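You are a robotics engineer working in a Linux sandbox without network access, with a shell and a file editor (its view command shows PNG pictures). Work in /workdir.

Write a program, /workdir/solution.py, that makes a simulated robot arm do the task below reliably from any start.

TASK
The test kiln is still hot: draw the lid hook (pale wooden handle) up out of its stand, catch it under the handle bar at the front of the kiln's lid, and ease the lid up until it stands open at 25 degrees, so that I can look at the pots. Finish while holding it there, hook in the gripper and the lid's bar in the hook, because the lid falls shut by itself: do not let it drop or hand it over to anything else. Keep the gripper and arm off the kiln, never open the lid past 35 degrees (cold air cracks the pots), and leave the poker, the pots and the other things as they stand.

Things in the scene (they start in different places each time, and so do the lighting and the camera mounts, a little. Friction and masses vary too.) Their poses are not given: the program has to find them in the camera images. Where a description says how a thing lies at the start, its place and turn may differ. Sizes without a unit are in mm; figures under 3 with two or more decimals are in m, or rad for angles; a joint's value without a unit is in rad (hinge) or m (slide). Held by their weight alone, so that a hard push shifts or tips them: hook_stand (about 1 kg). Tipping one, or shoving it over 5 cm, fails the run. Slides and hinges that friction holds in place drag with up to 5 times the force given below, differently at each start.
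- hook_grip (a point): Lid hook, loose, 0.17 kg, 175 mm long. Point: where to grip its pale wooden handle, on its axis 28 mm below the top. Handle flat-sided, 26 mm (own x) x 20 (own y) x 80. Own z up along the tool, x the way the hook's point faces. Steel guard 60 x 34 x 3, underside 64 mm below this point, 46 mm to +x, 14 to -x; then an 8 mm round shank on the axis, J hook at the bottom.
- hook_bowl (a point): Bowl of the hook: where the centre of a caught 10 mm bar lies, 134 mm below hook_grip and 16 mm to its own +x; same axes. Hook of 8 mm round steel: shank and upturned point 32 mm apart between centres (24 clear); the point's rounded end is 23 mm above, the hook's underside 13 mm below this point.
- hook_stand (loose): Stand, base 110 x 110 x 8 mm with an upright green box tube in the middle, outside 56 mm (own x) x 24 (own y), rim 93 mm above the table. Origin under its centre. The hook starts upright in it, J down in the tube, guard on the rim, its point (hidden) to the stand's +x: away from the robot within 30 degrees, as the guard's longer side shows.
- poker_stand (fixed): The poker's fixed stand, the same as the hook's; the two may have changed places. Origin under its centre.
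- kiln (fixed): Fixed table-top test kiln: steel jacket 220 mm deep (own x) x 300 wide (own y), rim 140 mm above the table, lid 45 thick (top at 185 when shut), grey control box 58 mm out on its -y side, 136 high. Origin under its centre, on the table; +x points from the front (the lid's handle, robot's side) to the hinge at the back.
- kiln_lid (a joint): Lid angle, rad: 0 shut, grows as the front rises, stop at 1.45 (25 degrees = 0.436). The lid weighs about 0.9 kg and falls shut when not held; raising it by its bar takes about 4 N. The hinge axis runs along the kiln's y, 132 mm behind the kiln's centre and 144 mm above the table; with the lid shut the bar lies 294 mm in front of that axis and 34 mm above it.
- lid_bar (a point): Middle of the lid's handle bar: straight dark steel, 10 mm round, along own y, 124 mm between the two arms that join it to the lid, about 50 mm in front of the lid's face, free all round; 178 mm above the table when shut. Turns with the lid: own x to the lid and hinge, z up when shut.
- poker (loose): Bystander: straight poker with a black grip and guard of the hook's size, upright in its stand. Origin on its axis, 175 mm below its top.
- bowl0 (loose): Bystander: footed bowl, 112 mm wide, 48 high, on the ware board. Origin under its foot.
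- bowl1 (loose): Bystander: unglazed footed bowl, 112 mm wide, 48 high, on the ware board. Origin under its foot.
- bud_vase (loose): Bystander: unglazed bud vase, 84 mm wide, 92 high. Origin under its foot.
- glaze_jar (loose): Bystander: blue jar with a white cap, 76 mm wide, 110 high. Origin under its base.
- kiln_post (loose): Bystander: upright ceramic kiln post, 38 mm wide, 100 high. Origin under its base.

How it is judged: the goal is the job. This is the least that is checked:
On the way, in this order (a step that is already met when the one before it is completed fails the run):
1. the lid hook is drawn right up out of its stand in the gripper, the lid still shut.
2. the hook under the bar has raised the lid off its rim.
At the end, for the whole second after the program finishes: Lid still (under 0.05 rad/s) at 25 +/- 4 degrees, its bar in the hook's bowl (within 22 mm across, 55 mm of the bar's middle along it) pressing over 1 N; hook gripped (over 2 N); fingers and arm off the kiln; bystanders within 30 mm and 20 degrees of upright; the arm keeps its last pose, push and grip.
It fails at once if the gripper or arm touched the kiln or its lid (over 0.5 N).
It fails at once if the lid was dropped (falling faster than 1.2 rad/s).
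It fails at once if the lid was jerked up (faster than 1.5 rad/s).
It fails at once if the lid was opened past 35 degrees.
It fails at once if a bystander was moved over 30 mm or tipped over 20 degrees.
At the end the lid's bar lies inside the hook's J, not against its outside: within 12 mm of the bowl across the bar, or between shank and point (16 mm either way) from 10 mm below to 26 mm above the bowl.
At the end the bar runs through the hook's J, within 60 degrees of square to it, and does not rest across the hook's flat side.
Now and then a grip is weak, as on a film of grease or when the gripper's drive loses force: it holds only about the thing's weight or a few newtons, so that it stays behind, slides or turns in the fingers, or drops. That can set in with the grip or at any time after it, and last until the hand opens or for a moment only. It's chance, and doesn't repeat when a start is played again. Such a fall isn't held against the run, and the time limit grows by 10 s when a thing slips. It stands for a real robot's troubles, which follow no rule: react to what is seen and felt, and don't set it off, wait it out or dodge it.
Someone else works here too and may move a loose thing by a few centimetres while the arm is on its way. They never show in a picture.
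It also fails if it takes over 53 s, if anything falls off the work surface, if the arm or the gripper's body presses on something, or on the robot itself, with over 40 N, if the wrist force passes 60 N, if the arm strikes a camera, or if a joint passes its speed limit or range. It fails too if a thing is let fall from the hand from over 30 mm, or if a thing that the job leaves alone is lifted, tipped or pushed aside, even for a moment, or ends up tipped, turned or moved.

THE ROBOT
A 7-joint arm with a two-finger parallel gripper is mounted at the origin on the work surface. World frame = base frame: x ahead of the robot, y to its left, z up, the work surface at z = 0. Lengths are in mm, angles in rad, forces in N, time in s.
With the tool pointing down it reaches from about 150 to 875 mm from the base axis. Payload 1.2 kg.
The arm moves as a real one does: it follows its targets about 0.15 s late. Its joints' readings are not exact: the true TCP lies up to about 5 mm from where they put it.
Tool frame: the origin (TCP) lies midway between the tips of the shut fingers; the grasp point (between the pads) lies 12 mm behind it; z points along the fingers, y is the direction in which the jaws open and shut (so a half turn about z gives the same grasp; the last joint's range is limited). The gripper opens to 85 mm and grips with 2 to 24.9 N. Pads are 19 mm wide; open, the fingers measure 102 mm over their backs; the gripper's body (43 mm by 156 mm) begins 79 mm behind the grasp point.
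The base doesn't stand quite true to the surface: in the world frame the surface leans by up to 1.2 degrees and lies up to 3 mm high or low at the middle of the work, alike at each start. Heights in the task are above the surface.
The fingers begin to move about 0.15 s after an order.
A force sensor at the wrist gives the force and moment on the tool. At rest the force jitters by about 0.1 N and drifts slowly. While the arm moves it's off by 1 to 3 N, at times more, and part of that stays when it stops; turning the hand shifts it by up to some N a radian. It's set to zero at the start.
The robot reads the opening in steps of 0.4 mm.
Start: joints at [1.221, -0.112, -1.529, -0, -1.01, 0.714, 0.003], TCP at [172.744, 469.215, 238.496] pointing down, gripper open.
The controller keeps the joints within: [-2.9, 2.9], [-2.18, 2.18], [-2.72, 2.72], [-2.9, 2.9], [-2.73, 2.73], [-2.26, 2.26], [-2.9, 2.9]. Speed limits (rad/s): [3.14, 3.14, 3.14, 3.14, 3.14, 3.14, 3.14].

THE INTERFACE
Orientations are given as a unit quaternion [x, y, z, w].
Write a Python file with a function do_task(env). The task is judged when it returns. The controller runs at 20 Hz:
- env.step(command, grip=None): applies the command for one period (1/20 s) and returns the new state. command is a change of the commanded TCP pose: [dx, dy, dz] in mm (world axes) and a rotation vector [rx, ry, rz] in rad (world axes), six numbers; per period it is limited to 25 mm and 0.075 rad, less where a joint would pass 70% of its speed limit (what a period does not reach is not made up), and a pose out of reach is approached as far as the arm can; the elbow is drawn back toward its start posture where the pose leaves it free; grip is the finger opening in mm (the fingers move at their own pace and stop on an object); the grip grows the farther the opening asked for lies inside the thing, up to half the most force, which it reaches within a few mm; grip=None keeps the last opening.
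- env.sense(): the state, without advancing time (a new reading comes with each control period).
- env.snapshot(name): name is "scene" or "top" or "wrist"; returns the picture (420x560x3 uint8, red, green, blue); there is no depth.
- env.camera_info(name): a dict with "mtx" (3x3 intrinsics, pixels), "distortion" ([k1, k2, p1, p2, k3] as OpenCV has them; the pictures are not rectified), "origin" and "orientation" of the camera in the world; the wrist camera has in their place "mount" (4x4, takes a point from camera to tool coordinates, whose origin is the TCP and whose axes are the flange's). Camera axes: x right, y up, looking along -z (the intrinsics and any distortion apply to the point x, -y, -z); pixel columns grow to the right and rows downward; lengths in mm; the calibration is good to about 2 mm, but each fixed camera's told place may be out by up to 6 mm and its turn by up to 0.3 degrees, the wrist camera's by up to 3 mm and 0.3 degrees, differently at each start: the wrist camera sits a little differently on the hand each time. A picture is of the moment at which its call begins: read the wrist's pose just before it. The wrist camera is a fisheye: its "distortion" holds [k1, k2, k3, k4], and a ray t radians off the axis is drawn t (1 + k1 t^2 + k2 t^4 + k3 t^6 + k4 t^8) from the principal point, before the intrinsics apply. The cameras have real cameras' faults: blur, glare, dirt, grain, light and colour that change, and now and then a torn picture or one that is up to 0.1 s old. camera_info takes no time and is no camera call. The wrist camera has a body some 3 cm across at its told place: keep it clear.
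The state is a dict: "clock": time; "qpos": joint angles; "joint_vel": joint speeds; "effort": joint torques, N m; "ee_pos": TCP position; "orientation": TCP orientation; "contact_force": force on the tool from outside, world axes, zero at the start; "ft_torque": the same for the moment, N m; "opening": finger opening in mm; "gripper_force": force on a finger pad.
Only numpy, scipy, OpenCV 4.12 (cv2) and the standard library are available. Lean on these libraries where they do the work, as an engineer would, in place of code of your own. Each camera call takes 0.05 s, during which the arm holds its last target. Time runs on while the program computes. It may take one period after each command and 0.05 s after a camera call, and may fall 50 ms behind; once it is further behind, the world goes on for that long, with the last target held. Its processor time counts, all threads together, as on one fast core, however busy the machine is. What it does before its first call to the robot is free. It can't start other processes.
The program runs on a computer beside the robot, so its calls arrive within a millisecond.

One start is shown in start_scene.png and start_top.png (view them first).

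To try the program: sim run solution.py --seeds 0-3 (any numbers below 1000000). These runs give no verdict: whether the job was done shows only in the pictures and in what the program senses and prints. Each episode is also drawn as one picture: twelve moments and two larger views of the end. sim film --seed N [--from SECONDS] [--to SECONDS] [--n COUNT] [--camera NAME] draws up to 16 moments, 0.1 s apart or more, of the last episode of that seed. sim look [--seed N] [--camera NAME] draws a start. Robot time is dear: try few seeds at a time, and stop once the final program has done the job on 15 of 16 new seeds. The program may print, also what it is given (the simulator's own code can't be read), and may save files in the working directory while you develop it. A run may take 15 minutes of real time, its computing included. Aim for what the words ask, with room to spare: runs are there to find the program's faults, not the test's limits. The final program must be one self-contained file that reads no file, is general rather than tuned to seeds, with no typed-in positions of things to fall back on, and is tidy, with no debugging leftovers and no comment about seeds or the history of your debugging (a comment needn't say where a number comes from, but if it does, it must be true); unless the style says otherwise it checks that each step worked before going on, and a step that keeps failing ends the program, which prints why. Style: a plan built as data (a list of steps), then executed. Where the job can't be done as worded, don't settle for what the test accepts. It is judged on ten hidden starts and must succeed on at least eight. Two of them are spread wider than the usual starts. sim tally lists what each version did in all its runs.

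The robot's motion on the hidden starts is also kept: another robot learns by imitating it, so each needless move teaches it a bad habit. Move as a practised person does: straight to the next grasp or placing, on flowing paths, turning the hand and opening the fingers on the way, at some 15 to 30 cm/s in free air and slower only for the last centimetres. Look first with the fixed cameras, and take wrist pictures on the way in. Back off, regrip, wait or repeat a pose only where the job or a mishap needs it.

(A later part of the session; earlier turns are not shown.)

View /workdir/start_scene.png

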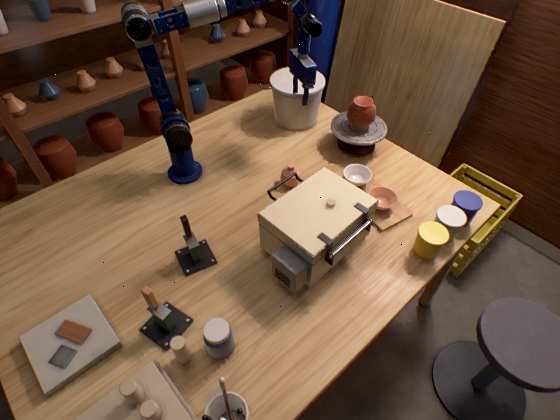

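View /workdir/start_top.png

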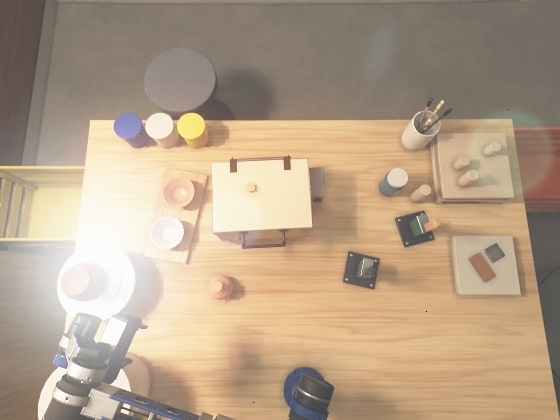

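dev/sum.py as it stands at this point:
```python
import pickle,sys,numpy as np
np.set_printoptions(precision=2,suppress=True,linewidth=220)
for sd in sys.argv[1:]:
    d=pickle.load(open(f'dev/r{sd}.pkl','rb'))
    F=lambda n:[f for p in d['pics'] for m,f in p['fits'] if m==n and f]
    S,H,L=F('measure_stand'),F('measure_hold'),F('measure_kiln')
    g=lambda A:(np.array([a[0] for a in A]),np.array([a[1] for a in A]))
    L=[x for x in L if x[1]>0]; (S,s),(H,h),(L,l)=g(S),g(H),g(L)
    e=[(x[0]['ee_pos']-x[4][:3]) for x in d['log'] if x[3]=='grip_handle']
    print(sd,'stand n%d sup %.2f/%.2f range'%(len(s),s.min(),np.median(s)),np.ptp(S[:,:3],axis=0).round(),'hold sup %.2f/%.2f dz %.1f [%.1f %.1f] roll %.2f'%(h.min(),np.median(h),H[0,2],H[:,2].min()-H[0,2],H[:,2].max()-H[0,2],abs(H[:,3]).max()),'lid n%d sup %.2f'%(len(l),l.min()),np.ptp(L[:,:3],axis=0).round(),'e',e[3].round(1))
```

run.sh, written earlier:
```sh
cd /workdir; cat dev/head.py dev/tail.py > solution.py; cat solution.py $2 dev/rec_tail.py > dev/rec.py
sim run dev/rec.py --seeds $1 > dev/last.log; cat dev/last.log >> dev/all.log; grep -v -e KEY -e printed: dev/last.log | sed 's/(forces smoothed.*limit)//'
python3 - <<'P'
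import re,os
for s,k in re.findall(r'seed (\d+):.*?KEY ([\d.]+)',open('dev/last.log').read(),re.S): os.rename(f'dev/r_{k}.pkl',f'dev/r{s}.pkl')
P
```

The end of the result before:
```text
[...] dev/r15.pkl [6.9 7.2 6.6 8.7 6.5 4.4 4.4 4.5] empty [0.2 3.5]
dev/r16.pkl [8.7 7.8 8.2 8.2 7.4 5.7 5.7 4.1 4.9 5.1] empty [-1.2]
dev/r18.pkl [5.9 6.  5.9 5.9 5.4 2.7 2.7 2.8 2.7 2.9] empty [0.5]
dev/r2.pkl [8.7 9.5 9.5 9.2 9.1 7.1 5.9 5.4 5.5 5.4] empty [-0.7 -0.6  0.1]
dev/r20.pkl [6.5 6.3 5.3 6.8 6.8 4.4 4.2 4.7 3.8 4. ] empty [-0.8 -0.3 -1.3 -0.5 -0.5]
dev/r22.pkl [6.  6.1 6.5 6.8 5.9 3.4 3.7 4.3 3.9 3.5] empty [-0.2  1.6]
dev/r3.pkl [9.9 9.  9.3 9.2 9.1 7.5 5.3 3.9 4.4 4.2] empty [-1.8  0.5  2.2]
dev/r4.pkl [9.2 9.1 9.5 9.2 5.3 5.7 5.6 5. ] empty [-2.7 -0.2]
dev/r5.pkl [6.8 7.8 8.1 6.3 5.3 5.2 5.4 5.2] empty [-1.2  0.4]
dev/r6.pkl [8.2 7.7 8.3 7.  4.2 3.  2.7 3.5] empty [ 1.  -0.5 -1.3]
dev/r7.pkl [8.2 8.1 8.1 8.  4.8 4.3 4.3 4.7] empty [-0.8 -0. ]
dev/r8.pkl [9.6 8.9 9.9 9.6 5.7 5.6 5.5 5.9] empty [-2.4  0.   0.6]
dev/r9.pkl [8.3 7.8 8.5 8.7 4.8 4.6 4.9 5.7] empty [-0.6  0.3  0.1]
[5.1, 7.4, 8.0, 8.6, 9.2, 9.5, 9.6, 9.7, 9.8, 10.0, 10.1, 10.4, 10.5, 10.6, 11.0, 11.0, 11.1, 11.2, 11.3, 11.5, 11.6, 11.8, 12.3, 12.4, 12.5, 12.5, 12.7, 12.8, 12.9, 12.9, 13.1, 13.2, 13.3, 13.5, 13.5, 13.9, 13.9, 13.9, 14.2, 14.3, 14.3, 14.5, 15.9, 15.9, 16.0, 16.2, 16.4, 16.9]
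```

```bash
cd /workdir; cat > dev/inj2.py <<'E'

_s0=survey; _n=[0]
def survey(v):
    k,s,p=_s0(v); _n[0]+=1; key='%.2f'%v[1].eye[0]
    if _n[0]==1 and key in KEYS: s=s+KEYS[key]
    return k,s,p
E
python3 - <<'E' >> dev/inj2.py
import pickle
k=lambda sd:'%.2f'%pickle.load(open(f'dev/s{sd}.pkl','rb'))['scene'][1]['origin'][0]
print('KEYS=',{k(24):[35,-30,0,.2],k(25):[-30,35,0,-.2]})
E
bash dev/run.sh 24-31 dev/inj2.py | grep -v drawn; python3 dev/sum.py $(seq 24 31); awk 'length>120' solution.py; wc -l solution.py
```

```bash
cd /workdir; sed -n '/^# -* moving the arm/,$p' solution.py
```

```text
seed 24: stopped at 0.97 s: the program stopped with an error, or used up its computing time (0.97 s, 0.53 s of it while the program computed)
  peaks : {'wrist_N': 0.22, 'joint_speed': 0.0}
    Traceback (most recent call last):
      File "/workdir/dev/rec.py", line 1116, in do_task
        pickle.dump(dict(log=e.log,pics=e.pics,kiln=j.kiln.values,stand=j.stand.values,poker=j.poker),open('/workdir/dev/r_%s.pkl'%k,'wb'))
                                                    ^^^^^^^^^^^^^
    AttributeError: 'NoneType' object has no attribute 'values'
    Traceback (most recent call last):
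      File "/workdir/dev/rec.py", line 1107, in do_task
        try: _do(e)
             ~~~^^^
      File "/workdir/dev/rec.py", line 1053, in do_task
        step.action(job)
        ~~~~~~~~~~~^^^^^
      File "/workdir/dev/rec.py", line 792, in look_around
        found = survey(views)
      File "/workdir/dev/rec.py", line 1090, in survey
        r=_sv(v); _SV.append(r); return r
      File "/workdir/dev/rec.py", line 1062, in survey
        k,s,p=_s0(v); _n[0]+=1; key='%.2f'%v[1].eye[0]
                      ^^^^^^^^
    TypeError: can only concatenate str (not "int") to str
    
    stand - survey: []
    
    end t=0.8 F [-0.2  0.1 -0.1] grip 84.6 0.0 hold None first False
seed 25: stopped at 0.99 s: the program stopped with an error, or used up its computing time (0.99 s, 0.54 s of it while the program computed)
  peaks : {'wrist_N': 0.22, 'joint_speed': 0.0}
    Traceback (most recent call last):
      File "/workdir/dev/rec.py", line 1116, in do_task
        pickle.dump(dict(log=e.log,pics=e.pics,kiln=j.kiln.values,stand=j.stand.values,poker=j.poker),open('/workdir/dev/r_%s.pkl'%k,'wb'))
                                                    ^^^^^^^^^^^^^
    AttributeError: 'NoneType' object has no attribute 'values'
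    Traceback (most recent call last):
      File "/workdir/dev/rec.py", line 1107, in do_task
        try: _do(e)
             ~~~^^^
      File "/workdir/dev/rec.py", line 1053, in do_task
        step.action(job)
        ~~~~~~~~~~~^^^^^
      File "/workdir/dev/rec.py", line 792, in look_around
        found = survey(views)
      File "/workdir/dev/rec.py", line 1090, in survey
        r=_sv(v); _SV.append(r); return r
      File "/workdir/dev/rec.py", line 1062, in survey
        k,s,p=_s0(v); _n[0]+=1; key='%.2f'%v[1].eye[0]
                      ^^^^^^^^
    TypeError: can only concatenate str (not "int") to str
    
    stand - survey: []
    
    end t=0.8 F [-0.1  0.3  0.3] grip 84.6 0.0 hold None first False
seed 26: stopped at 0.98 s: the program stopped with an error, or used up its computing time (0.98 s, 0.53 s of it while the program computed)
  peaks : {'wrist_N': 0.22, 'joint_speed': 0.0}
    Traceback (most recent call last):
      File "/workdir/dev/rec.py", line 1116, in do_task
        pickle.dump(dict(log=e.log,pics=e.pics,kiln=j.kiln.values,stand=j.stand.values,poker=j.poker),open('/workdir/dev/r_%s.pkl'%k,'wb'))
                                                    ^^^^^^^^^^^^^
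    AttributeError: 'NoneType' object has no attribute 'values'
    Traceback (most recent call last):
      File "/workdir/dev/rec.py", line 1107, in do_task
        try: _do(e)
             ~~~^^^
      File "/workdir/dev/rec.py", line 1053, in do_task
        step.action(job)
        ~~~~~~~~~~~^^^^^
      File "/workdir/dev/rec.py", line 792, in look_around
        found = survey(views)
      File "/workdir/dev/rec.py", line 1090, in survey
        r=_sv(v); _SV.append(r); return r
      File "/workdir/dev/rec.py", line 1062, in survey
        k,s,p=_s0(v); _n[0]+=1; key='%.2f'%v[1].eye[0]
                      ^^^^^^^^
    TypeError: can only concatenate str (not "int") to str
    
    stand - survey: []
    
    end t=0.8 F [ 0.2  0.7 -0.1] grip 84.6 0.0 hold None first False
seed 27: stopped at 0.98 s: the program stopped with an error, or used up its computing time (0.98 s, 0.53 s of it while the program computed)
  peaks : {'wrist_N': 0.22, 'joint_speed': 0.0}
    Traceback (most recent call last):
      File "/workdir/dev/rec.py", line 1116, in do_task
        pickle.dump(dict(log=e.log,pics=e.pics,kiln=j.kiln.values,stand=j.stand.values,poker=j.poker),open('/workdir/dev/r_%s.pkl'%k,'wb'))
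                                                    ^^^^^^^^^^^^^
    AttributeError: 'NoneType' object has no attribute 'values'
    Traceback (most recent call last):
      File "/workdir/dev/rec.py", line 1107, in do_task
        try: _do(e)
             ~~~^^^
      File "/workdir/dev/rec.py", line 1053, in do_task
        step.action(job)
        ~~~~~~~~~~~^^^^^
      File "/workdir/dev/rec.py", line 792, in look_around
        found = survey(views)
      File "/workdir/dev/rec.py", line 1090, in survey
        r=_sv(v); _SV.append(r); return r
      File "/workdir/dev/rec.py", line 1062, in survey
        k,s,p=_s0(v); _n[0]+=1; key='%.2f'%v[1].eye[0]
                      ^^^^^^^^
    TypeError: can only concatenate str (not "int") to str
    
    stand - survey: []
    
    end t=0.8 F [ 0.2  0.5 -0.1] grip 84.6 0.0 hold None first False
seed 28: stopped at 1.00 s: the program stopped with an error, or used up its computing time (1.0 s, 0.55 s of it while the program computed)
  peaks : {'wrist_N': 0.22, 'joint_speed': 0.0}
    Traceback (most recent call last):
      File "/workdir/dev/rec.py", line 1116, in do_task
        pickle.dump(dict(log=e.log,pics=e.pics,kiln=j.kiln.values,stand=j.stand.values,poker=j.poker),open('/workdir/dev/r_%s.pkl'%k,'wb'))
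                                                    ^^^^^^^^^^^^^
    AttributeError: 'NoneType' object has no attribute 'values'
    Traceback (most recent call last):
      File "/workdir/dev/rec.py", line 1107, in do_task
        try: _do(e)
             ~~~^^^
      File "/workdir/dev/rec.py", line 1053, in do_task
        step.action(job)
        ~~~~~~~~~~~^^^^^
      File "/workdir/dev/rec.py", line 792, in look_around
        found = survey(views)
      File "/workdir/dev/rec.py", line 1090, in survey
        r=_sv(v); _SV.append(r); return r
      File "/workdir/dev/rec.py", line 1062, in survey
        k,s,p=_s0(v); _n[0]+=1; key='%.2f'%v[1].eye[0]
                      ^^^^^^^^
    TypeError: can only concatenate str (not "int") to str
    
    stand - survey: []
    
    end t=0.8 F [ 0.2 -0.   0. ] grip 84.6 0.0 hold None first False
seed 29: stopped at 0.98 s: the program stopped with an error, or used up its computing time (0.98 s, 0.53 s of it while the program computed)
  peaks : {'wrist_N': 0.22, 'joint_speed': 0.0}
    Traceback (most recent call last):
      File "/workdir/dev/rec.py", line 1116, in do_task
        pickle.dump(dict(log=e.log,pics=e.pics,kiln=j.kiln.values,stand=j.stand.values,poker=j.poker),open('/workdir/dev/r_%s.pkl'%k,'wb'))
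                                                    ^^^^^^^^^^^^^
    AttributeError: 'NoneType' object has no attribute 'values'
    Traceback (most recent call last):
      File "/workdir/dev/rec.py", line 1107, in do_task
        try: _do(e)
             ~~~^^^
      File "/workdir/dev/rec.py", line 1053, in do_task
        step.action(job)
        ~~~~~~~~~~~^^^^^
      File "/workdir/dev/rec.py", line 792, in look_around
        found = survey(views)
      File "/workdir/dev/rec.py", line 1090, in survey
        r=_sv(v); _SV.append(r); return r
      File "/workdir/dev/rec.py", line 1062, in survey
        k,s,p=_s0(v); _n[0]+=1; key='%.2f'%v[1].eye[0]
                      ^^^^^^^^
    TypeError: can only concatenate str (not "int") to str
    
    stand - survey: []
    
    end t=0.8 F [-0.1  0.4  0.1] grip 84.6 0.0 hold None first False
seed 30: stopped at 0.97 s: the program stopped with an error, or used up its computing time (0.97 s, 0.52 s of it while the program computed)
  peaks : {'wrist_N': 0.22, 'joint_speed': 0.0}
    Traceback (most recent call last):
      File "/workdir/dev/rec.py", line 1116, in do_task
        pickle.dump(dict(log=e.log,pics=e.pics,kiln=j.kiln.values,stand=j.stand.values,poker=j.poker),open('/workdir/dev/r_%s.pkl'%k,'wb'))
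                                                    ^^^^^^^^^^^^^
    AttributeError: 'NoneType' object has no attribute 'values'
    Traceback (most recent call last):
      File "/workdir/dev/rec.py", line 1107, in do_task
        try: _do(e)
             ~~~^^^
      File "/workdir/dev/rec.py", line 1053, in do_task
        step.action(job)
        ~~~~~~~~~~~^^^^^
      File "/workdir/dev/rec.py", line 792, in look_around
        found = survey(views)
      File "/workdir/dev/rec.py", line 1090, in survey
        r=_sv(v); _SV.append(r); return r
      File "/workdir/dev/rec.py", line 1062, in survey
        k,s,p=_s0(v); _n[0]+=1; key='%.2f'%v[1].eye[0]
                      ^^^^^^^^
    TypeError: can only concatenate str (not "int") to str
    
    stand - survey: []
    
    end t=0.8 F [0.2 0.3 0. ] grip 84.6 0.0 hold None first False
seed 31: stopped at 1.03 s: the program stopped with an error, or used up its computing time (1.03 s, 0.58 s of it while the program computed)
  peaks : {'wrist_N': 0.22, 'joint_speed': 0.0}
    Traceback (most recent call last):
      File "/workdir/dev/rec.py", line 1116, in do_task
        pickle.dump(dict(log=e.log,pics=e.pics,kiln=j.kiln.values,stand=j.stand.values,poker=j.poker),open('/workdir/dev/r_%s.pkl'%k,'wb'))
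                                                    ^^^^^^^^^^^^^
    AttributeError: 'NoneType' object has no attribute 'values'
    Traceback (most recent call last):
      File "/workdir/dev/rec.py", line 1107, in do_task
        try: _do(e)
             ~~~^^^
      File "/workdir/dev/rec.py", line 1053, in do_task
        step.action(job)
        ~~~~~~~~~~~^^^^^
      File "/workdir/dev/rec.py", line 792, in look_around
        found = survey(views)
      File "/workdir/dev/rec.py", line 1090, in survey
        r=_sv(v); _SV.append(r); return r
      File "/workdir/dev/rec.py", line 1062, in survey
        k,s,p=_s0(v); _n[0]+=1; key='%.2f'%v[1].eye[0]
                      ^^^^^^^^
    TypeError: can only concatenate str (not "int") to str
    
    stand - survey: []
    
    end t=0.9 F [-0.4  0.2  0.1] grip 84.6 0.0 hold None first False
8 run
            scores.append(cv2.filter2D(direction.real, -1, pattern.real) + cv2.filter2D(direction.imag, -1, pattern.imag))
        arm.follow(lambda: route((start, 0, 0), (self.at_fallen(240), FAST, 30), (self.at_fallen(110), MEDIUM, 0)), watch)
1058 solution.py
Traceback (most recent call last):
  File "<stdin>", line 2, in <module>
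FileNotFoundError: [Errno 2] No such file or directory: 'dev/r_1106.45.pkl' -> 'dev/r24.pkl'
Traceback (most recent call last):
  File "/workdir/dev/sum.py", line 4, in <module>
    d=pickle.load(open(f'dev/r{sd}.pkl','rb'))
                  ~~~~^^^^^^^^^^^^^^^^^^^^^^^
FileNotFoundError: [Errno 2] No such file or directory: 'dev/r24.pkl'
```

```text
# ---------------------------------------------------------------- moving the arm

class Trouble(Exception):
    """A step did not work."""


class LeftInStand(Trouble):
    """The hook slid out of the fingers while still in its tube."""


class Dropped(Trouble):
    """The hook fell from the fingers."""


def hand_frame(pose):
    """Tool frame at (x, y, z, yaw): pointing down, the jaws opening along yaw."""
    return upright(pose) @ frame(turn=HOOK_AXES_IN_TOOL)


def straight(pose, speed):
    """The single waypoint (x, y, z, yaw, speed) of a straight move."""
    return np.array([[*pose, speed]])


def route(*corners):
    """Waypoints (x, y, z, yaw, speed) along corners (pose, speed toward it, rounding)."""
    rows = np.array([[*pose, speed] for pose, speed, _ in corners], float)
    waypoints = []
    for before, corner, after, (_, _, rounding) in zip(rows, rows[1:], rows[2:], corners[1:]):
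        enter, leave = (corner + (other - corner) * min(rounding / (np.linalg.norm((other - corner)[:3]) + 1e-6), 1)
                        for other in (before, after))
        enter[3:], leave[4] = corner[3:], after[4]
        waypoints += [(1 - u) ** 2 * enter + 2 * u * (1 - u) * corner + u ** 2 * leave for u in np.linspace(0, 1, 8)]
    return np.array(waypoints + [rows[-1]])


class Arm:
    """Steers the downward hand: a lead point runs along waypoints and the hand trails it smoothly."""

    SMOOTHING = 6  # periods
    LAG = 0.11

    def __init__(self, env):
        self.env = env
        self.state = env.sense()
        self.lead = np.array([*START_TCP, self.reading(0)[3]])
        self.sent, self.stride = self.lead.copy(), 0
        self.history = deque([np.r_[self.state["clock"], self.sent]], 12)
        self.trail = deque([self.lead] * self.SMOOTHING, self.SMOOTHING)
        self.forces = deque([self.state["contact_force"]], 3)
        self.grips = deque([0], 4)
        self.jaws = None
        self.last_picture = -np.inf

    def tool(self):
        return frame(self.state["ee_pos"], Rotation.from_quat(self.state["orientation"]).as_matrix())

    def reading(self, near_yaw):
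        """The measured (x, y, z, yaw), the yaw within half a turn of near_yaw."""
        x, y, _ = self.tool()[:3, 1]
        return np.array([*self.state["ee_pos"], near_yaw + wrap(np.arctan2(y, x) - near_yaw)])

    def force(self):
        return np.median(self.forces, 0)

    def empty(self):
        return self.state["opening"] < HANDLE_WIDTH - 4 or max(self.grips) < NO_GRIP

    def weak(self):
        return all(NO_GRIP < force < WEAK_GRIP for force in list(self.grips)[-2:])

    def picture(self):
        self.state = self.env.sense()
        self.last_picture = self.state["clock"]
        return View(self.env.snapshot("wrist"), self.env.camera_info("wrist"), self.tool())

    def picture_due(self, interval):
        return self.state["clock"] - self.last_picture > interval - PERIOD / 2

    def send(self):
        """One control period toward the mean of the trail."""
        move = np.mean(self.trail, 0) - self.sent
        length = np.linalg.norm(move[:3])
        self.stride = min(length, self.stride + 2.5, 18)  # time lost to a picture is made up gently
        move = np.r_[move[:3] * self.stride / (length + 1e-9), np.clip(move[3], -0.07, 0.07)]
        self.state = self.env.step(np.r_[move[:3], 0, 0, move[3]], self.jaws)
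        self.sent += move
        self.forces.append(self.state["contact_force"])
        self.grips.append(self.state["gripper_force"])
        self.history.append(np.r_[self.state["clock"], self.sent])
        if np.linalg.norm(self.force()) < 6:
            self.make_up_shortfall()

    def make_up_shortfall(self):
        """The controller drops what a period does not reach, so in free air keep sent true to the readings."""
        times, *poses = np.array(self.history).T
        error = self.reading(self.sent[3]) - [np.interp(times[-1] - self.LAG, times, pose) for pose in poses]
        play = np.array([1.5, 1.5, 1.5, 0.01]) + 0.12 * np.ptp(poses, axis=1) / np.ptp(times)
        excess = 0.2 * (error - np.clip(error, -play, play))
        self.sent += excess
        for entry in self.history:
            entry[1:] += excess

    def follow(self, waypoints, watch=None, stop=False, most_force=MOST_FORCE):
        """Run along waypoints(), asked anew each period so that it can follow fresh measurements.

        watch() is called after each period. Without stop, the hand is still under way on return
        and flows into the next move.
        """
        index, rest = 0, self.SMOOTHING * stop
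        most_force = max(most_force, np.linalg.norm(self.force()) + 6)
        path = waypoints()
        while index < len(path) or rest > 0:
            missed = self.env.sense()["clock"] - self.history[-1][0] > PERIOD / 2
            for _ in range(1 + missed):
                rest -= index == len(path)
                index = self.advance(path, index)
                self.trail.append(self.lead)
            self.send()
            if np.linalg.norm(self.force()) > most_force:
                raise Trouble("the hand met something")
            if watch:
                watch()
            path = waypoints()

    def advance(self, path, index):
        """Move the lead point on by one period; returns the index of its next waypoint."""
        time_left = PERIOD
        for i in range(min(index, len(path) - 1), len(path)):
            gap = path[i, :4] - self.lead
            needed = max(np.linalg.norm(gap[:3]) / path[i, 4], abs(gap[3]) / TURN_RATE)
            if needed > time_left:
                self.lead = self.lead + gap * time_left / needed
                return max(i, index)
            self.lead, time_left = path[i, :4], time_left - needed
        return len(path)

    def halt(self):
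        self.lead = np.mean(self.trail, 0)
        self.trail.extend([self.lead] * self.SMOOTHING)

    def dwell(self, seconds, watch=None, until=lambda: False):
        """Stay put for at most the given time; returns whether until() came true."""
        for _ in range(round(seconds / PERIOD)):
            if until():
                break
            self.trail.append(self.lead)
            self.send()
            if watch:
                watch()
        return until()

    def open_jaws(self):
        self.jaws = JAWS_OPEN
        self.dwell(0.8, until=lambda: self.state["opening"] > JAWS_OPEN - 15)

    def ease_jaws(self, force):
        """Slacken the grip on the handle until it is down to about that force."""
        self.jaws = max(self.jaws, HANDLE_WIDTH - 0.25)
        for _ in range(25):
            if self.dwell(0.2, until=lambda: self.state["gripper_force"] < force):
                break
            self.jaws += np.clip((self.state["gripper_force"] - force) / 60, 0.01, 0.1)

    def close_jaws(self):
        self.jaws = JAWS_SHUT
        self.dwell(1.0, until=lambda: self.state["gripper_force"] > 10)
        if abs(self.state["opening"] - HANDLE_WIDTH) > 4 or self.state["gripper_force"] < WEAK_GRIP:
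            raise Trouble("the fingers did not close firmly on the handle")


# ---------------------------------------------------------------- the job

class Track:
    """An estimate that is the median of its last few well supported fits."""

    def __init__(self, values, memory=3):
        self.values, self.fits = np.array(values, float), deque(maxlen=memory)

    def add(self, fit):
        if fit.support > GOOD_SUPPORT:
            self.fits.append(fit.values)
            self.values = np.median(self.fits, 0)

    def confirmed(self, count, tolerance):
        """Whether that many fits agree with the estimate on x and y."""
        return sum(np.linalg.norm((fit - self.values)[:2]) < tolerance for fit in self.fits) >= count


class Job:
    """The robot, what it knows of the scene, and the actions that the plan is made of."""

    ENTRY = np.array([-48, 0, -42])  # the bowl from the bar, before the point passes beneath it
    UNDER = np.array([1, 0, -42])    # and after
    DRAW = 108                       # the rise that takes the hook clear of its tube
    HOVER = 115                      # the rise above the grip at which the empty hand travels

    def __init__(self, env):
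        self.env, self.arm = env, Arm(env)
        self.kiln = self.stand = self.poker = self.fallen = self.fallen_side = self.fallen_turn = None
        self.hold = self.first_hold = self.idle_force = None

    # ---- poses

    def hand_for(self, point, place, yaw):
        """Hand pose that puts a point of the held hook at a place, the hook facing along yaw."""
        yaw += self.hold.values[4]
        offset = apply(hand_frame([0, 0, 0, yaw]) @ held_hook(self.hold.values), point)
        return np.array([*(place - offset), yaw])

    def at_handle(self, rise=0):
        stand = self.stand.values
        return np.array([*(standing_hook(stand)[:3, 3] + GRASP_POINT + [0, 0, rise]), stand[3] + stand[6]])

    def at_bar(self, offset=(0, 0, 0), angle=0):
        kiln = self.kiln.values
        return self.hand_for(BOWL, apply(lid_frame(kiln, angle), BAR + offset), kiln[3])

    def in_tube(self, rise=0):
        stand = self.stand.values
        return self.hand_for(BOWL, apply(upright(stand), GRIP_IN_STAND + BOWL + [0, 0, rise]), stand[3])

    def bowl(self):
        return apply(self.arm.tool() @ held_hook(self.hold.values), BOWL)

    def distance_to(self, pose):
        return np.linalg.norm(self.arm.state["ee_pos"][:2] - pose[:2])

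    def carry_height(self, start, end):
        """Hand height for carrying the hook: over the poker and the kiln if they are in the way."""
        line = np.linspace([*start[:2], 0], [*end[:2], 0], 40)
        x, y, _ = apply(np.linalg.inv(upright(self.kiln.values)), line).T
        near_kiln = (x > -LID_HALF_DEPTH - 70) & (abs(y) < LID_HALF_WIDTH + 110)
        near_bar = (x > BAR[0] - 55) & (abs(y) < 110)
        near_poker = np.linalg.norm(line[:, :2] - self.poker[:2], axis=1) < 100
        underside = LID_TOP + 35 if (near_kiln | near_bar | near_poker).any() else 145
        return self.hand_for([0, 0, -HOOK_LENGTH_BELOW_GRIP], np.array([0, 0, underside]), 0)[2]

    def carry(self, goal, watch):
        """Up, across and down to goal(), in one rounded path."""
        start = self.arm.lead
        height = max(self.carry_height(start, goal()), start[2], goal()[2])

        def waypoints():
            x, y, _, yaw = end = goal()
            return route((start, 0, 0), ([*start[:2], height, start[3]], FAST, 45),
                         ([x, y, height, yaw], FAST, 45), (end, MEDIUM, 0))

        self.arm.follow(waypoints, watch)

    # ---- watching

    def watch_stand(self):
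        arm = self.arm
        if self.distance_to(self.stand.values) > 240 or not arm.picture_due(0.2):
            return
        view = arm.picture()
        fit = measure_stand(view, arm.state["opening"], self.stand.values, self.poker)
        if handle_paleness(view, fit.values) < 1.5:
            return
        overhead = self.distance_to(self.at_handle()) < 15
        if overhead and fit.support > 0.65 and np.linalg.norm((fit.values - self.stand.values)[:2]) > 18:
            self.stand.fits.clear()
        self.stand.add(fit)

    def watch_hook(self, interval=0.2, slides=(0, -6, -12, -18)):
        """Follow the hook in the fingers; returns the wrist picture if it took one."""
        arm = self.arm
        if arm.empty():
            in_tube = self.distance_to(self.in_tube()) < 12 and arm.state["ee_pos"][2] < self.at_handle(125)[2]
            raise (LeftInStand if in_tube else Dropped)("the hook slipped out of the fingers")
        if not arm.picture_due(interval):
            return None
        view = arm.picture()
        guess = np.r_[self.first_hold[:2], self.hold.values[2:]]
        self.hold.add(measure_hold(view, [guess + [0, 0, slide, 0, 0] for slide in slides], [0.2, 0.2, 6, 0.05]))
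        return view

    def watch_grip(self, interval=0.25):
        """As watch_hook, but a grip that gives way ends the step."""
        view = self.watch_hook(interval)
        if self.arm.weak():
            raise Trouble("the grip went weak")
        latest = self.hold.fits[-1]
        if latest[2] < self.first_hold[2] - MOST_SLIDE or abs(latest[3]) > abs(self.first_hold[3]) + 0.2:
            self.hold.values = latest
            raise Trouble("the hook moved in the fingers")
        return view

    def watch_kiln(self):
        near = self.distance_to(self.at_bar()) < 130
        view = self.watch_grip(0.15 if near else 0.4)
        if view and near:
            self.kiln.add(measure_kiln(view, self.kiln.values, self.hold.values))

    def watch_tube(self):
        view = self.watch_hook(0.3)
        if view and self.distance_to(self.in_tube()) < 100:
            boxes = hand_boxes(view.tool, HANDLE_WIDTH) + hook_boxes(view.tool @ held_hook(self.hold.values), 3)
            plate = measure_plate(view, lambda pose: boxes, self.stand.values, self.poker)
            self.stand.add(Fit(np.r_[plate.values[:2], self.stand.values[2], plate.values[3], 0, 0, 0], plate.support))

    def lid_angle(self, expected):
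        """The lid's angle as the wrist camera sees it, or None unless it shows the bar in the bowl."""
        fit = measure_lid(self.arm.picture(), self.kiln.values, expected, self.hold.values)
        lid = lid_frame(fit.values, fit.values[4])
        across, along, up = apply(np.linalg.inv(lid), self.bowl()) - BAR
        caught = abs(across) < 10 and abs(along) < 45 and abs(up) < 14
        return fit.values[4] if fit.support > GOOD_SUPPORT and caught else None

    def bearing_lid(self):
        return self.idle_force[2] - self.arm.force()[2] > 2.5

    def take_hold(self, guesses, spread):
        """Note how the freshly gripped hook sits in the fingers."""
        fits = [measure_hold(self.arm.picture(), guesses, spread) for _ in range(2)]
        best = max(fits, key=lambda fit: fit.support)
        if best.support < 0.45:
            raise Trouble("the hook is not seen between the fingers")
        self.first_hold, self.hold = best.values, Track(best.values)
        self.hold.fits.extend([best.values] * 2)

    # ---- the actions of the plan

    def look_around(self):
        views = [View(np.median([self.env.snapshot(name) for _ in range(3)], 0), self.env.camera_info(name))
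                 for name in ("top", "scene")]
        found = survey(views)
        if found is None:
            raise Trouble("the fixed cameras do not show the kiln and both stands")
        kiln, stand, self.poker = found
        self.kiln, self.stand = Track(kiln), Track([*stand, 0, 0, 0])

    def reach_handle(self):
        arm, start = self.arm, self.arm.lead
        arm.jaws = JAWS_OPEN
        self.stand = Track(self.stand.values)
        distance = self.distance_to(self.at_handle())
        if distance > 12:
            arm.follow(lambda: route((start, 0, 0), (self.at_handle(self.HOVER), FAST, min(60, distance)),
                                     (self.at_handle(50), MEDIUM, 0)), self.watch_stand)
        if not arm.dwell(1.5, self.watch_stand, until=lambda: self.stand.confirmed(2, 5)):
            missing = Trouble if self.hold is None else Dropped
            raise missing("the wrist camera does not show the hook in its stand")
        if arm.lead[2] > self.at_handle(45)[2]:
            arm.follow(lambda: straight(self.at_handle(45), MEDIUM), self.watch_stand)

        def watch():
            self.watch_stand()
            if np.linalg.norm((self.at_handle() - arm.lead)[:2]) > 15:
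                raise Trouble("the stand was moved from under the hand")

        arm.follow(lambda: straight(self.at_handle(), SLOW), watch, stop=True)

    def grip_handle(self):
        self.arm.close_jaws()
        ideal = self.arm.tool() @ held_hook(np.zeros(5))
        _, dy, dz = apply(np.linalg.inv(ideal), standing_hook(self.stand.values)[:3, 3])
        self.take_hold([np.array([0, dy, dz, 0, 0])], [3, 3, 1.5, 0.02])

    def draw_hook(self):
        start = self.arm.lead
        self.arm.follow(lambda: route((start, 0, 0), (start + [0, 0, 25, 0], SLOW, 5),
                                      (start + [0, 0, self.DRAW, 0], MEDIUM, 0)), lambda: self.watch_grip(0.15))

    def carry_to_bar(self):
        self.kiln = Track(self.kiln.values, 7)
        self.carry(lambda: self.at_bar(self.ENTRY + [0, 0, 12]), self.watch_kiln)

    def catch_bar(self):
        arm = self.arm
        arm.follow(lambda: straight(self.at_bar(self.ENTRY + [10, 0, 0]), SLOW), self.watch_kiln)
        if not arm.dwell(1.5, self.watch_kiln, until=lambda: self.kiln.confirmed(2, 4)):
            raise Trouble("the wrist camera does not show the lid's bar")
        start = arm.lead
        arm.follow(lambda: route((start, 0, 0), (self.at_bar(self.UNDER), SLOW, 10),
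                                 (self.at_bar([1, 0, -6]), SLOW, 0)), self.watch_kiln)
        self.idle_force = arm.force()

    def swing_lid(self, start, end, speed, watch, stop=False):
        """Take the bowl along the bar's arc between two lid angles."""
        angles = np.linspace(start, end, 8)
        self.arm.follow(lambda: np.array([[*self.at_bar(angle=angle), speed] for angle in angles]), watch, stop)

    def lift_lid(self):
        self.swing_lid(0, LID_AJAR, CREEP, lambda: self.watch_grip(0.15))
        if not self.bearing_lid() and (self.lid_angle(LID_AJAR / 2) or 0) < LID_AJAR / 4:
            raise Trouble("the hook did not take up the lid")

    def raise_lid(self):
        self.swing_lid(LID_AJAR, LID_GOAL, SLOW, self.watch_grip, stop=True)

    def hold_lid(self):
        aim = LID_GOAL
        for _ in range(3):
            self.arm.dwell(0.25, self.watch_grip)
            angles = [angle for angle in (self.lid_angle(aim), self.lid_angle(aim)) if angle is not None]
            if not angles and not self.bearing_lid():
                raise Trouble("the lid is not on the hook")
            angle = np.mean(angles) if angles else LID_GOAL
            if abs(angle - LID_GOAL) < np.radians(2):
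                print(f"The lid is held open at {np.degrees(angle):.1f} degrees, "
                      f"{'as the wrist camera sees it' if angles else 'going by the hand and its load'}.")
                return
            self.swing_lid(aim, aim + LID_GOAL - angle, CREEP, self.watch_grip, stop=True)
            aim += LID_GOAL - angle
        raise Trouble("the lid does not settle at its angle")

    # ---- the actions that make good a mishap

    def let_go(self):
        self.arm.open_jaws()

    def back_off(self):
        self.arm.open_jaws()
        x, y, z, yaw = self.arm.lead
        self.arm.follow(lambda: straight([x, y, max(z, LID_TOP + 75), yaw], MEDIUM), stop=True)

    def lower_lid(self):
        x, _, z = apply(np.linalg.inv(upright(self.kiln.values)), self.bowl()) - HINGE
        angle = np.arctan2(z, -x) - np.arctan2(BAR[2] - HINGE[2], HINGE[0] - BAR[0])
        if angle > 0.1:
            self.swing_lid(angle, 0.1, MEDIUM, self.watch_hook)
        if angle > 0:
            self.swing_lid(min(angle, 0.1), 0, SLOW, self.watch_hook)

    def unhook(self):
        start = self.arm.lead
        across = apply(np.linalg.inv(upright(self.kiln.values)), self.bowl())[0] - BAR[0]
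        if across > self.ENTRY[0] + 10:
            self.arm.follow(lambda: route((start, 0, 0), (self.at_bar([min(across, 0), 0, self.UNDER[2]]), SLOW, 8),
                                          (self.at_bar(self.ENTRY), SLOW, 0)), self.watch_hook)

    def put_back(self):
        arm = self.arm
        if self.distance_to(self.in_tube()) > 10 or self.bowl()[2] > RIM_HEIGHT + 15:
            self.stand = Track(self.stand.values)
            self.carry(lambda: self.in_tube(self.DRAW), self.watch_tube)
            arm.dwell(0.6, self.watch_tube)
        slide = self.hold.values[2]

        def watch():
            self.watch_hook(0.15, slides=(0, -6, 6, 12))
            if self.hold.values[2] > slide + MOST_SLIDE and self.bowl()[2] > RIM_HEIGHT - 15:
                raise Trouble("the hook missed its tube")

        if self.bowl()[2] > RIM_HEIGHT - 15:
            arm.follow(lambda: straight(self.in_tube(60), CREEP), watch)
        seat = np.r_[arm.lead[:2], self.in_tube()[2], arm.lead[3]]
        arm.follow(lambda: straight(seat, SLOW), watch, stop=True)
        arm.open_jaws()

    def lift_clear(self):
        x, y, z, yaw = self.arm.lead
        self.arm.follow(lambda: straight([x, y, max(z, self.in_tube(self.DRAW)[2]), yaw], SLOW),
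                        self.watch_hook, stop=True)

    def fixed_boxes(self):
        return [(upright(self.kiln.values), box) for box in KILN_BOXES] + [(upright(self.poker), STAND_BOX)]

    def at_fallen(self, rise=0):
        pose = self.fallen.values
        x, y, z = lying_hook(pose, self.fallen_side)[:3, 3] + GRASP_POINT
        neutral = np.arctan2(y, x) + np.pi / 2  # the yaw at which the last joint is centred
        return np.array([x, y, max(z, 8) + rise, neutral + wrap(pose[3] + self.fallen_turn - neutral)])

    def room_for_hand(self, pose):
        """Whether the last joint allows the pose and the hand stays clear of the kiln and the poker."""
        if abs(np.arctan2(pose[1], pose[0]) + np.pi / 2 - pose[3]) > MOST_TURN:
            return False
        cloud = np.vstack([np.stack(np.meshgrid(*np.linspace(*box, 12).T), -1).reshape(-1, 3)
                           for box in (HAND_BODY, WRIST_CAMERA_BODY)])
        cloud = apply(hand_frame(pose), cloud)
        for box_frame, (low, high) in self.fixed_boxes():
            local = apply(np.linalg.inv(box_frame), cloud)
            if ((local[:, :2] > low[:2] - 6).all(1) & (local < high + 6).all(1)).any():
                return False
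        return True

    def find_fallen(self):
        arm = self.arm
        arm.jaws = JAWS_OPEN
        dropped_at = arm.lead
        for shift in ([0, 0, 0], [-100, 100, 0], [-100, -40, 0]):
            x, y, _ = dropped_at[:3] + about("z", self.kiln.values[3]) @ shift
            x, y = np.array([x, y]) * max(1, 260 / np.hypot(x, y))
            arm.follow(lambda: straight([x, y, max(dropped_at[2], 260), dropped_at[3]], FAST), stop=True)
            arm.dwell(0.6)
            view = arm.picture()
            boxes = hand_boxes(view.tool, JAWS_OPEN) + self.fixed_boxes()
            fit, self.fallen_side = search_lying(view, boxes, dropped_at[:2])
            if fit.support > 0.58:
                self.fallen = Track(fit.values)
                return
        raise Trouble("it is not seen lying on the table")

    def reach_fallen(self):
        arm, start = self.arm, self.arm.lead
        for self.fallen_turn in (0, np.pi)[::-self.fallen_side]:  # first the grasp that shows the J to the camera
            if self.room_for_hand(self.at_fallen()):
                break
        else:
            raise Trouble("the hand would touch the kiln or the poker")

        def watch():
            if self.distance_to(self.at_fallen()) < 80 and arm.picture_due(0.2):
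                view = arm.picture()
                boxes = hand_boxes(view.tool, arm.state["opening"]) + self.fixed_boxes()
                self.fallen.add(refine_lying(view, boxes, self.fallen.values, self.fallen_side))

        arm.jaws = JAWS_NARROW
        arm.follow(lambda: route((start, 0, 0), (self.at_fallen(240), FAST, 30), (self.at_fallen(110), MEDIUM, 0)), watch)
        if not arm.dwell(1.5, watch, until=lambda: self.fallen.confirmed(2, 5)):
            raise Trouble("it does not show from above")
        arm.follow(lambda: straight(self.at_fallen(), SLOW), watch, stop=True, most_force=7)

    def grip_fallen(self):
        self.arm.close_jaws()

    def hang_hook(self):
        """Lift the handle in a light grip, so that the hook turns between the pads until it hangs."""
        arm = self.arm
        x, y, z, yaw = arm.lead
        arm.follow(lambda: straight([x, y, z + 20, yaw], SLOW), stop=True)
        arm.ease_jaws(3.2)
        arm.follow(lambda: straight([x, y, HOOK_LENGTH_BELOW_GRIP - 6, yaw], SLOW), stop=True)
        if arm.empty():
            raise Dropped("it slipped out of the fingers")
        arm.ease_jaws(2)
        arm.dwell(0.2)
        arm.close_jaws()
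        self.take_hold([np.array([0, dy, dz, roll, self.fallen_turn]) for roll in np.arange(-0.45, 0.5, 0.1)
                        for dy in (-3, 3) for dz in (-7, 0)], [3, 3, 4, 0.05])


# ---------------------------------------------------------------- the plan

# After a step fails, its retreat is run and the hook is fetched anew.
Step = namedtuple("Step", "name action retreat")

LOOK = Step("find the kiln and the stands", Job.look_around, [])
LET_GO = Step("open the fingers", Job.let_go, [])
BACK_OFF = Step("back off", Job.back_off, [])
PUT_BACK_AGAIN = [Step("lift the hook clear", Job.lift_clear, []), Step("try the tube again", Job.put_back, [])]
PUT_BACK = [Step("put the hook back for a fresh grip", Job.put_back, PUT_BACK_AGAIN)]
UNHOOK = [Step("take the hook from under the bar", Job.unhook, [])] + PUT_BACK
SHUT_LID = [Step("lower the lid", Job.lower_lid, [])] + UNHOOK

FROM_STAND = [
    Step("reach for the hook's handle", Job.reach_handle, [BACK_OFF, LOOK]),
    Step("grip the handle", Job.grip_handle, [LET_GO]),
    Step("draw the hook from its stand", Job.draw_hook, PUT_BACK),
]
FROM_TABLE = [
    Step("find the fallen hook", Job.find_fallen, [BACK_OFF]),
    Step("reach for the fallen hook", Job.reach_fallen, [BACK_OFF]),
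    Step("grip the fallen hook", Job.grip_fallen, [BACK_OFF]),
    Step("stand the hook up in the fingers", Job.hang_hook, []),
]
OPEN_LID = [
    Step("carry the hook to the lid's bar", Job.carry_to_bar, PUT_BACK),
    Step("catch the hook under the bar", Job.catch_bar, UNHOOK),
    Step("lift the lid off its rim", Job.lift_lid, SHUT_LID),
    Step("ease the lid open", Job.raise_lid, SHUT_LID),
    Step("hold the lid open", Job.hold_lid, SHUT_LID),
]
PLAN = [LOOK] + FROM_STAND + OPEN_LID
MOST_FAILURES = 5


def replan(step, trouble):
    """The steps to run after a failed one; none if there is no safe way on."""
    if step is LOOK:
        return PLAN
    if isinstance(trouble, Dropped):
        return FROM_TABLE + OPEN_LID
    if isinstance(trouble, LeftInStand):
        return [LET_GO] + FROM_STAND + OPEN_LID
    if not step.retreat:
        return []
    return step.retreat + (FROM_TABLE if step in FROM_TABLE else FROM_STAND) + OPEN_LID


def do_task(env):
    job, todo, failures = Job(env), deque(PLAN), 0
    while todo:
        step = todo.popleft()
        try:
            step.action(job)
        except Trouble as trouble:
            job.arm.halt()
            failures += 1
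            todo = deque(replan(step, trouble) if failures < MOST_FAILURES else [])
            print(f"Could not {step.name}: {trouble}. {'Trying again.' if todo else 'Giving up.'}")
```

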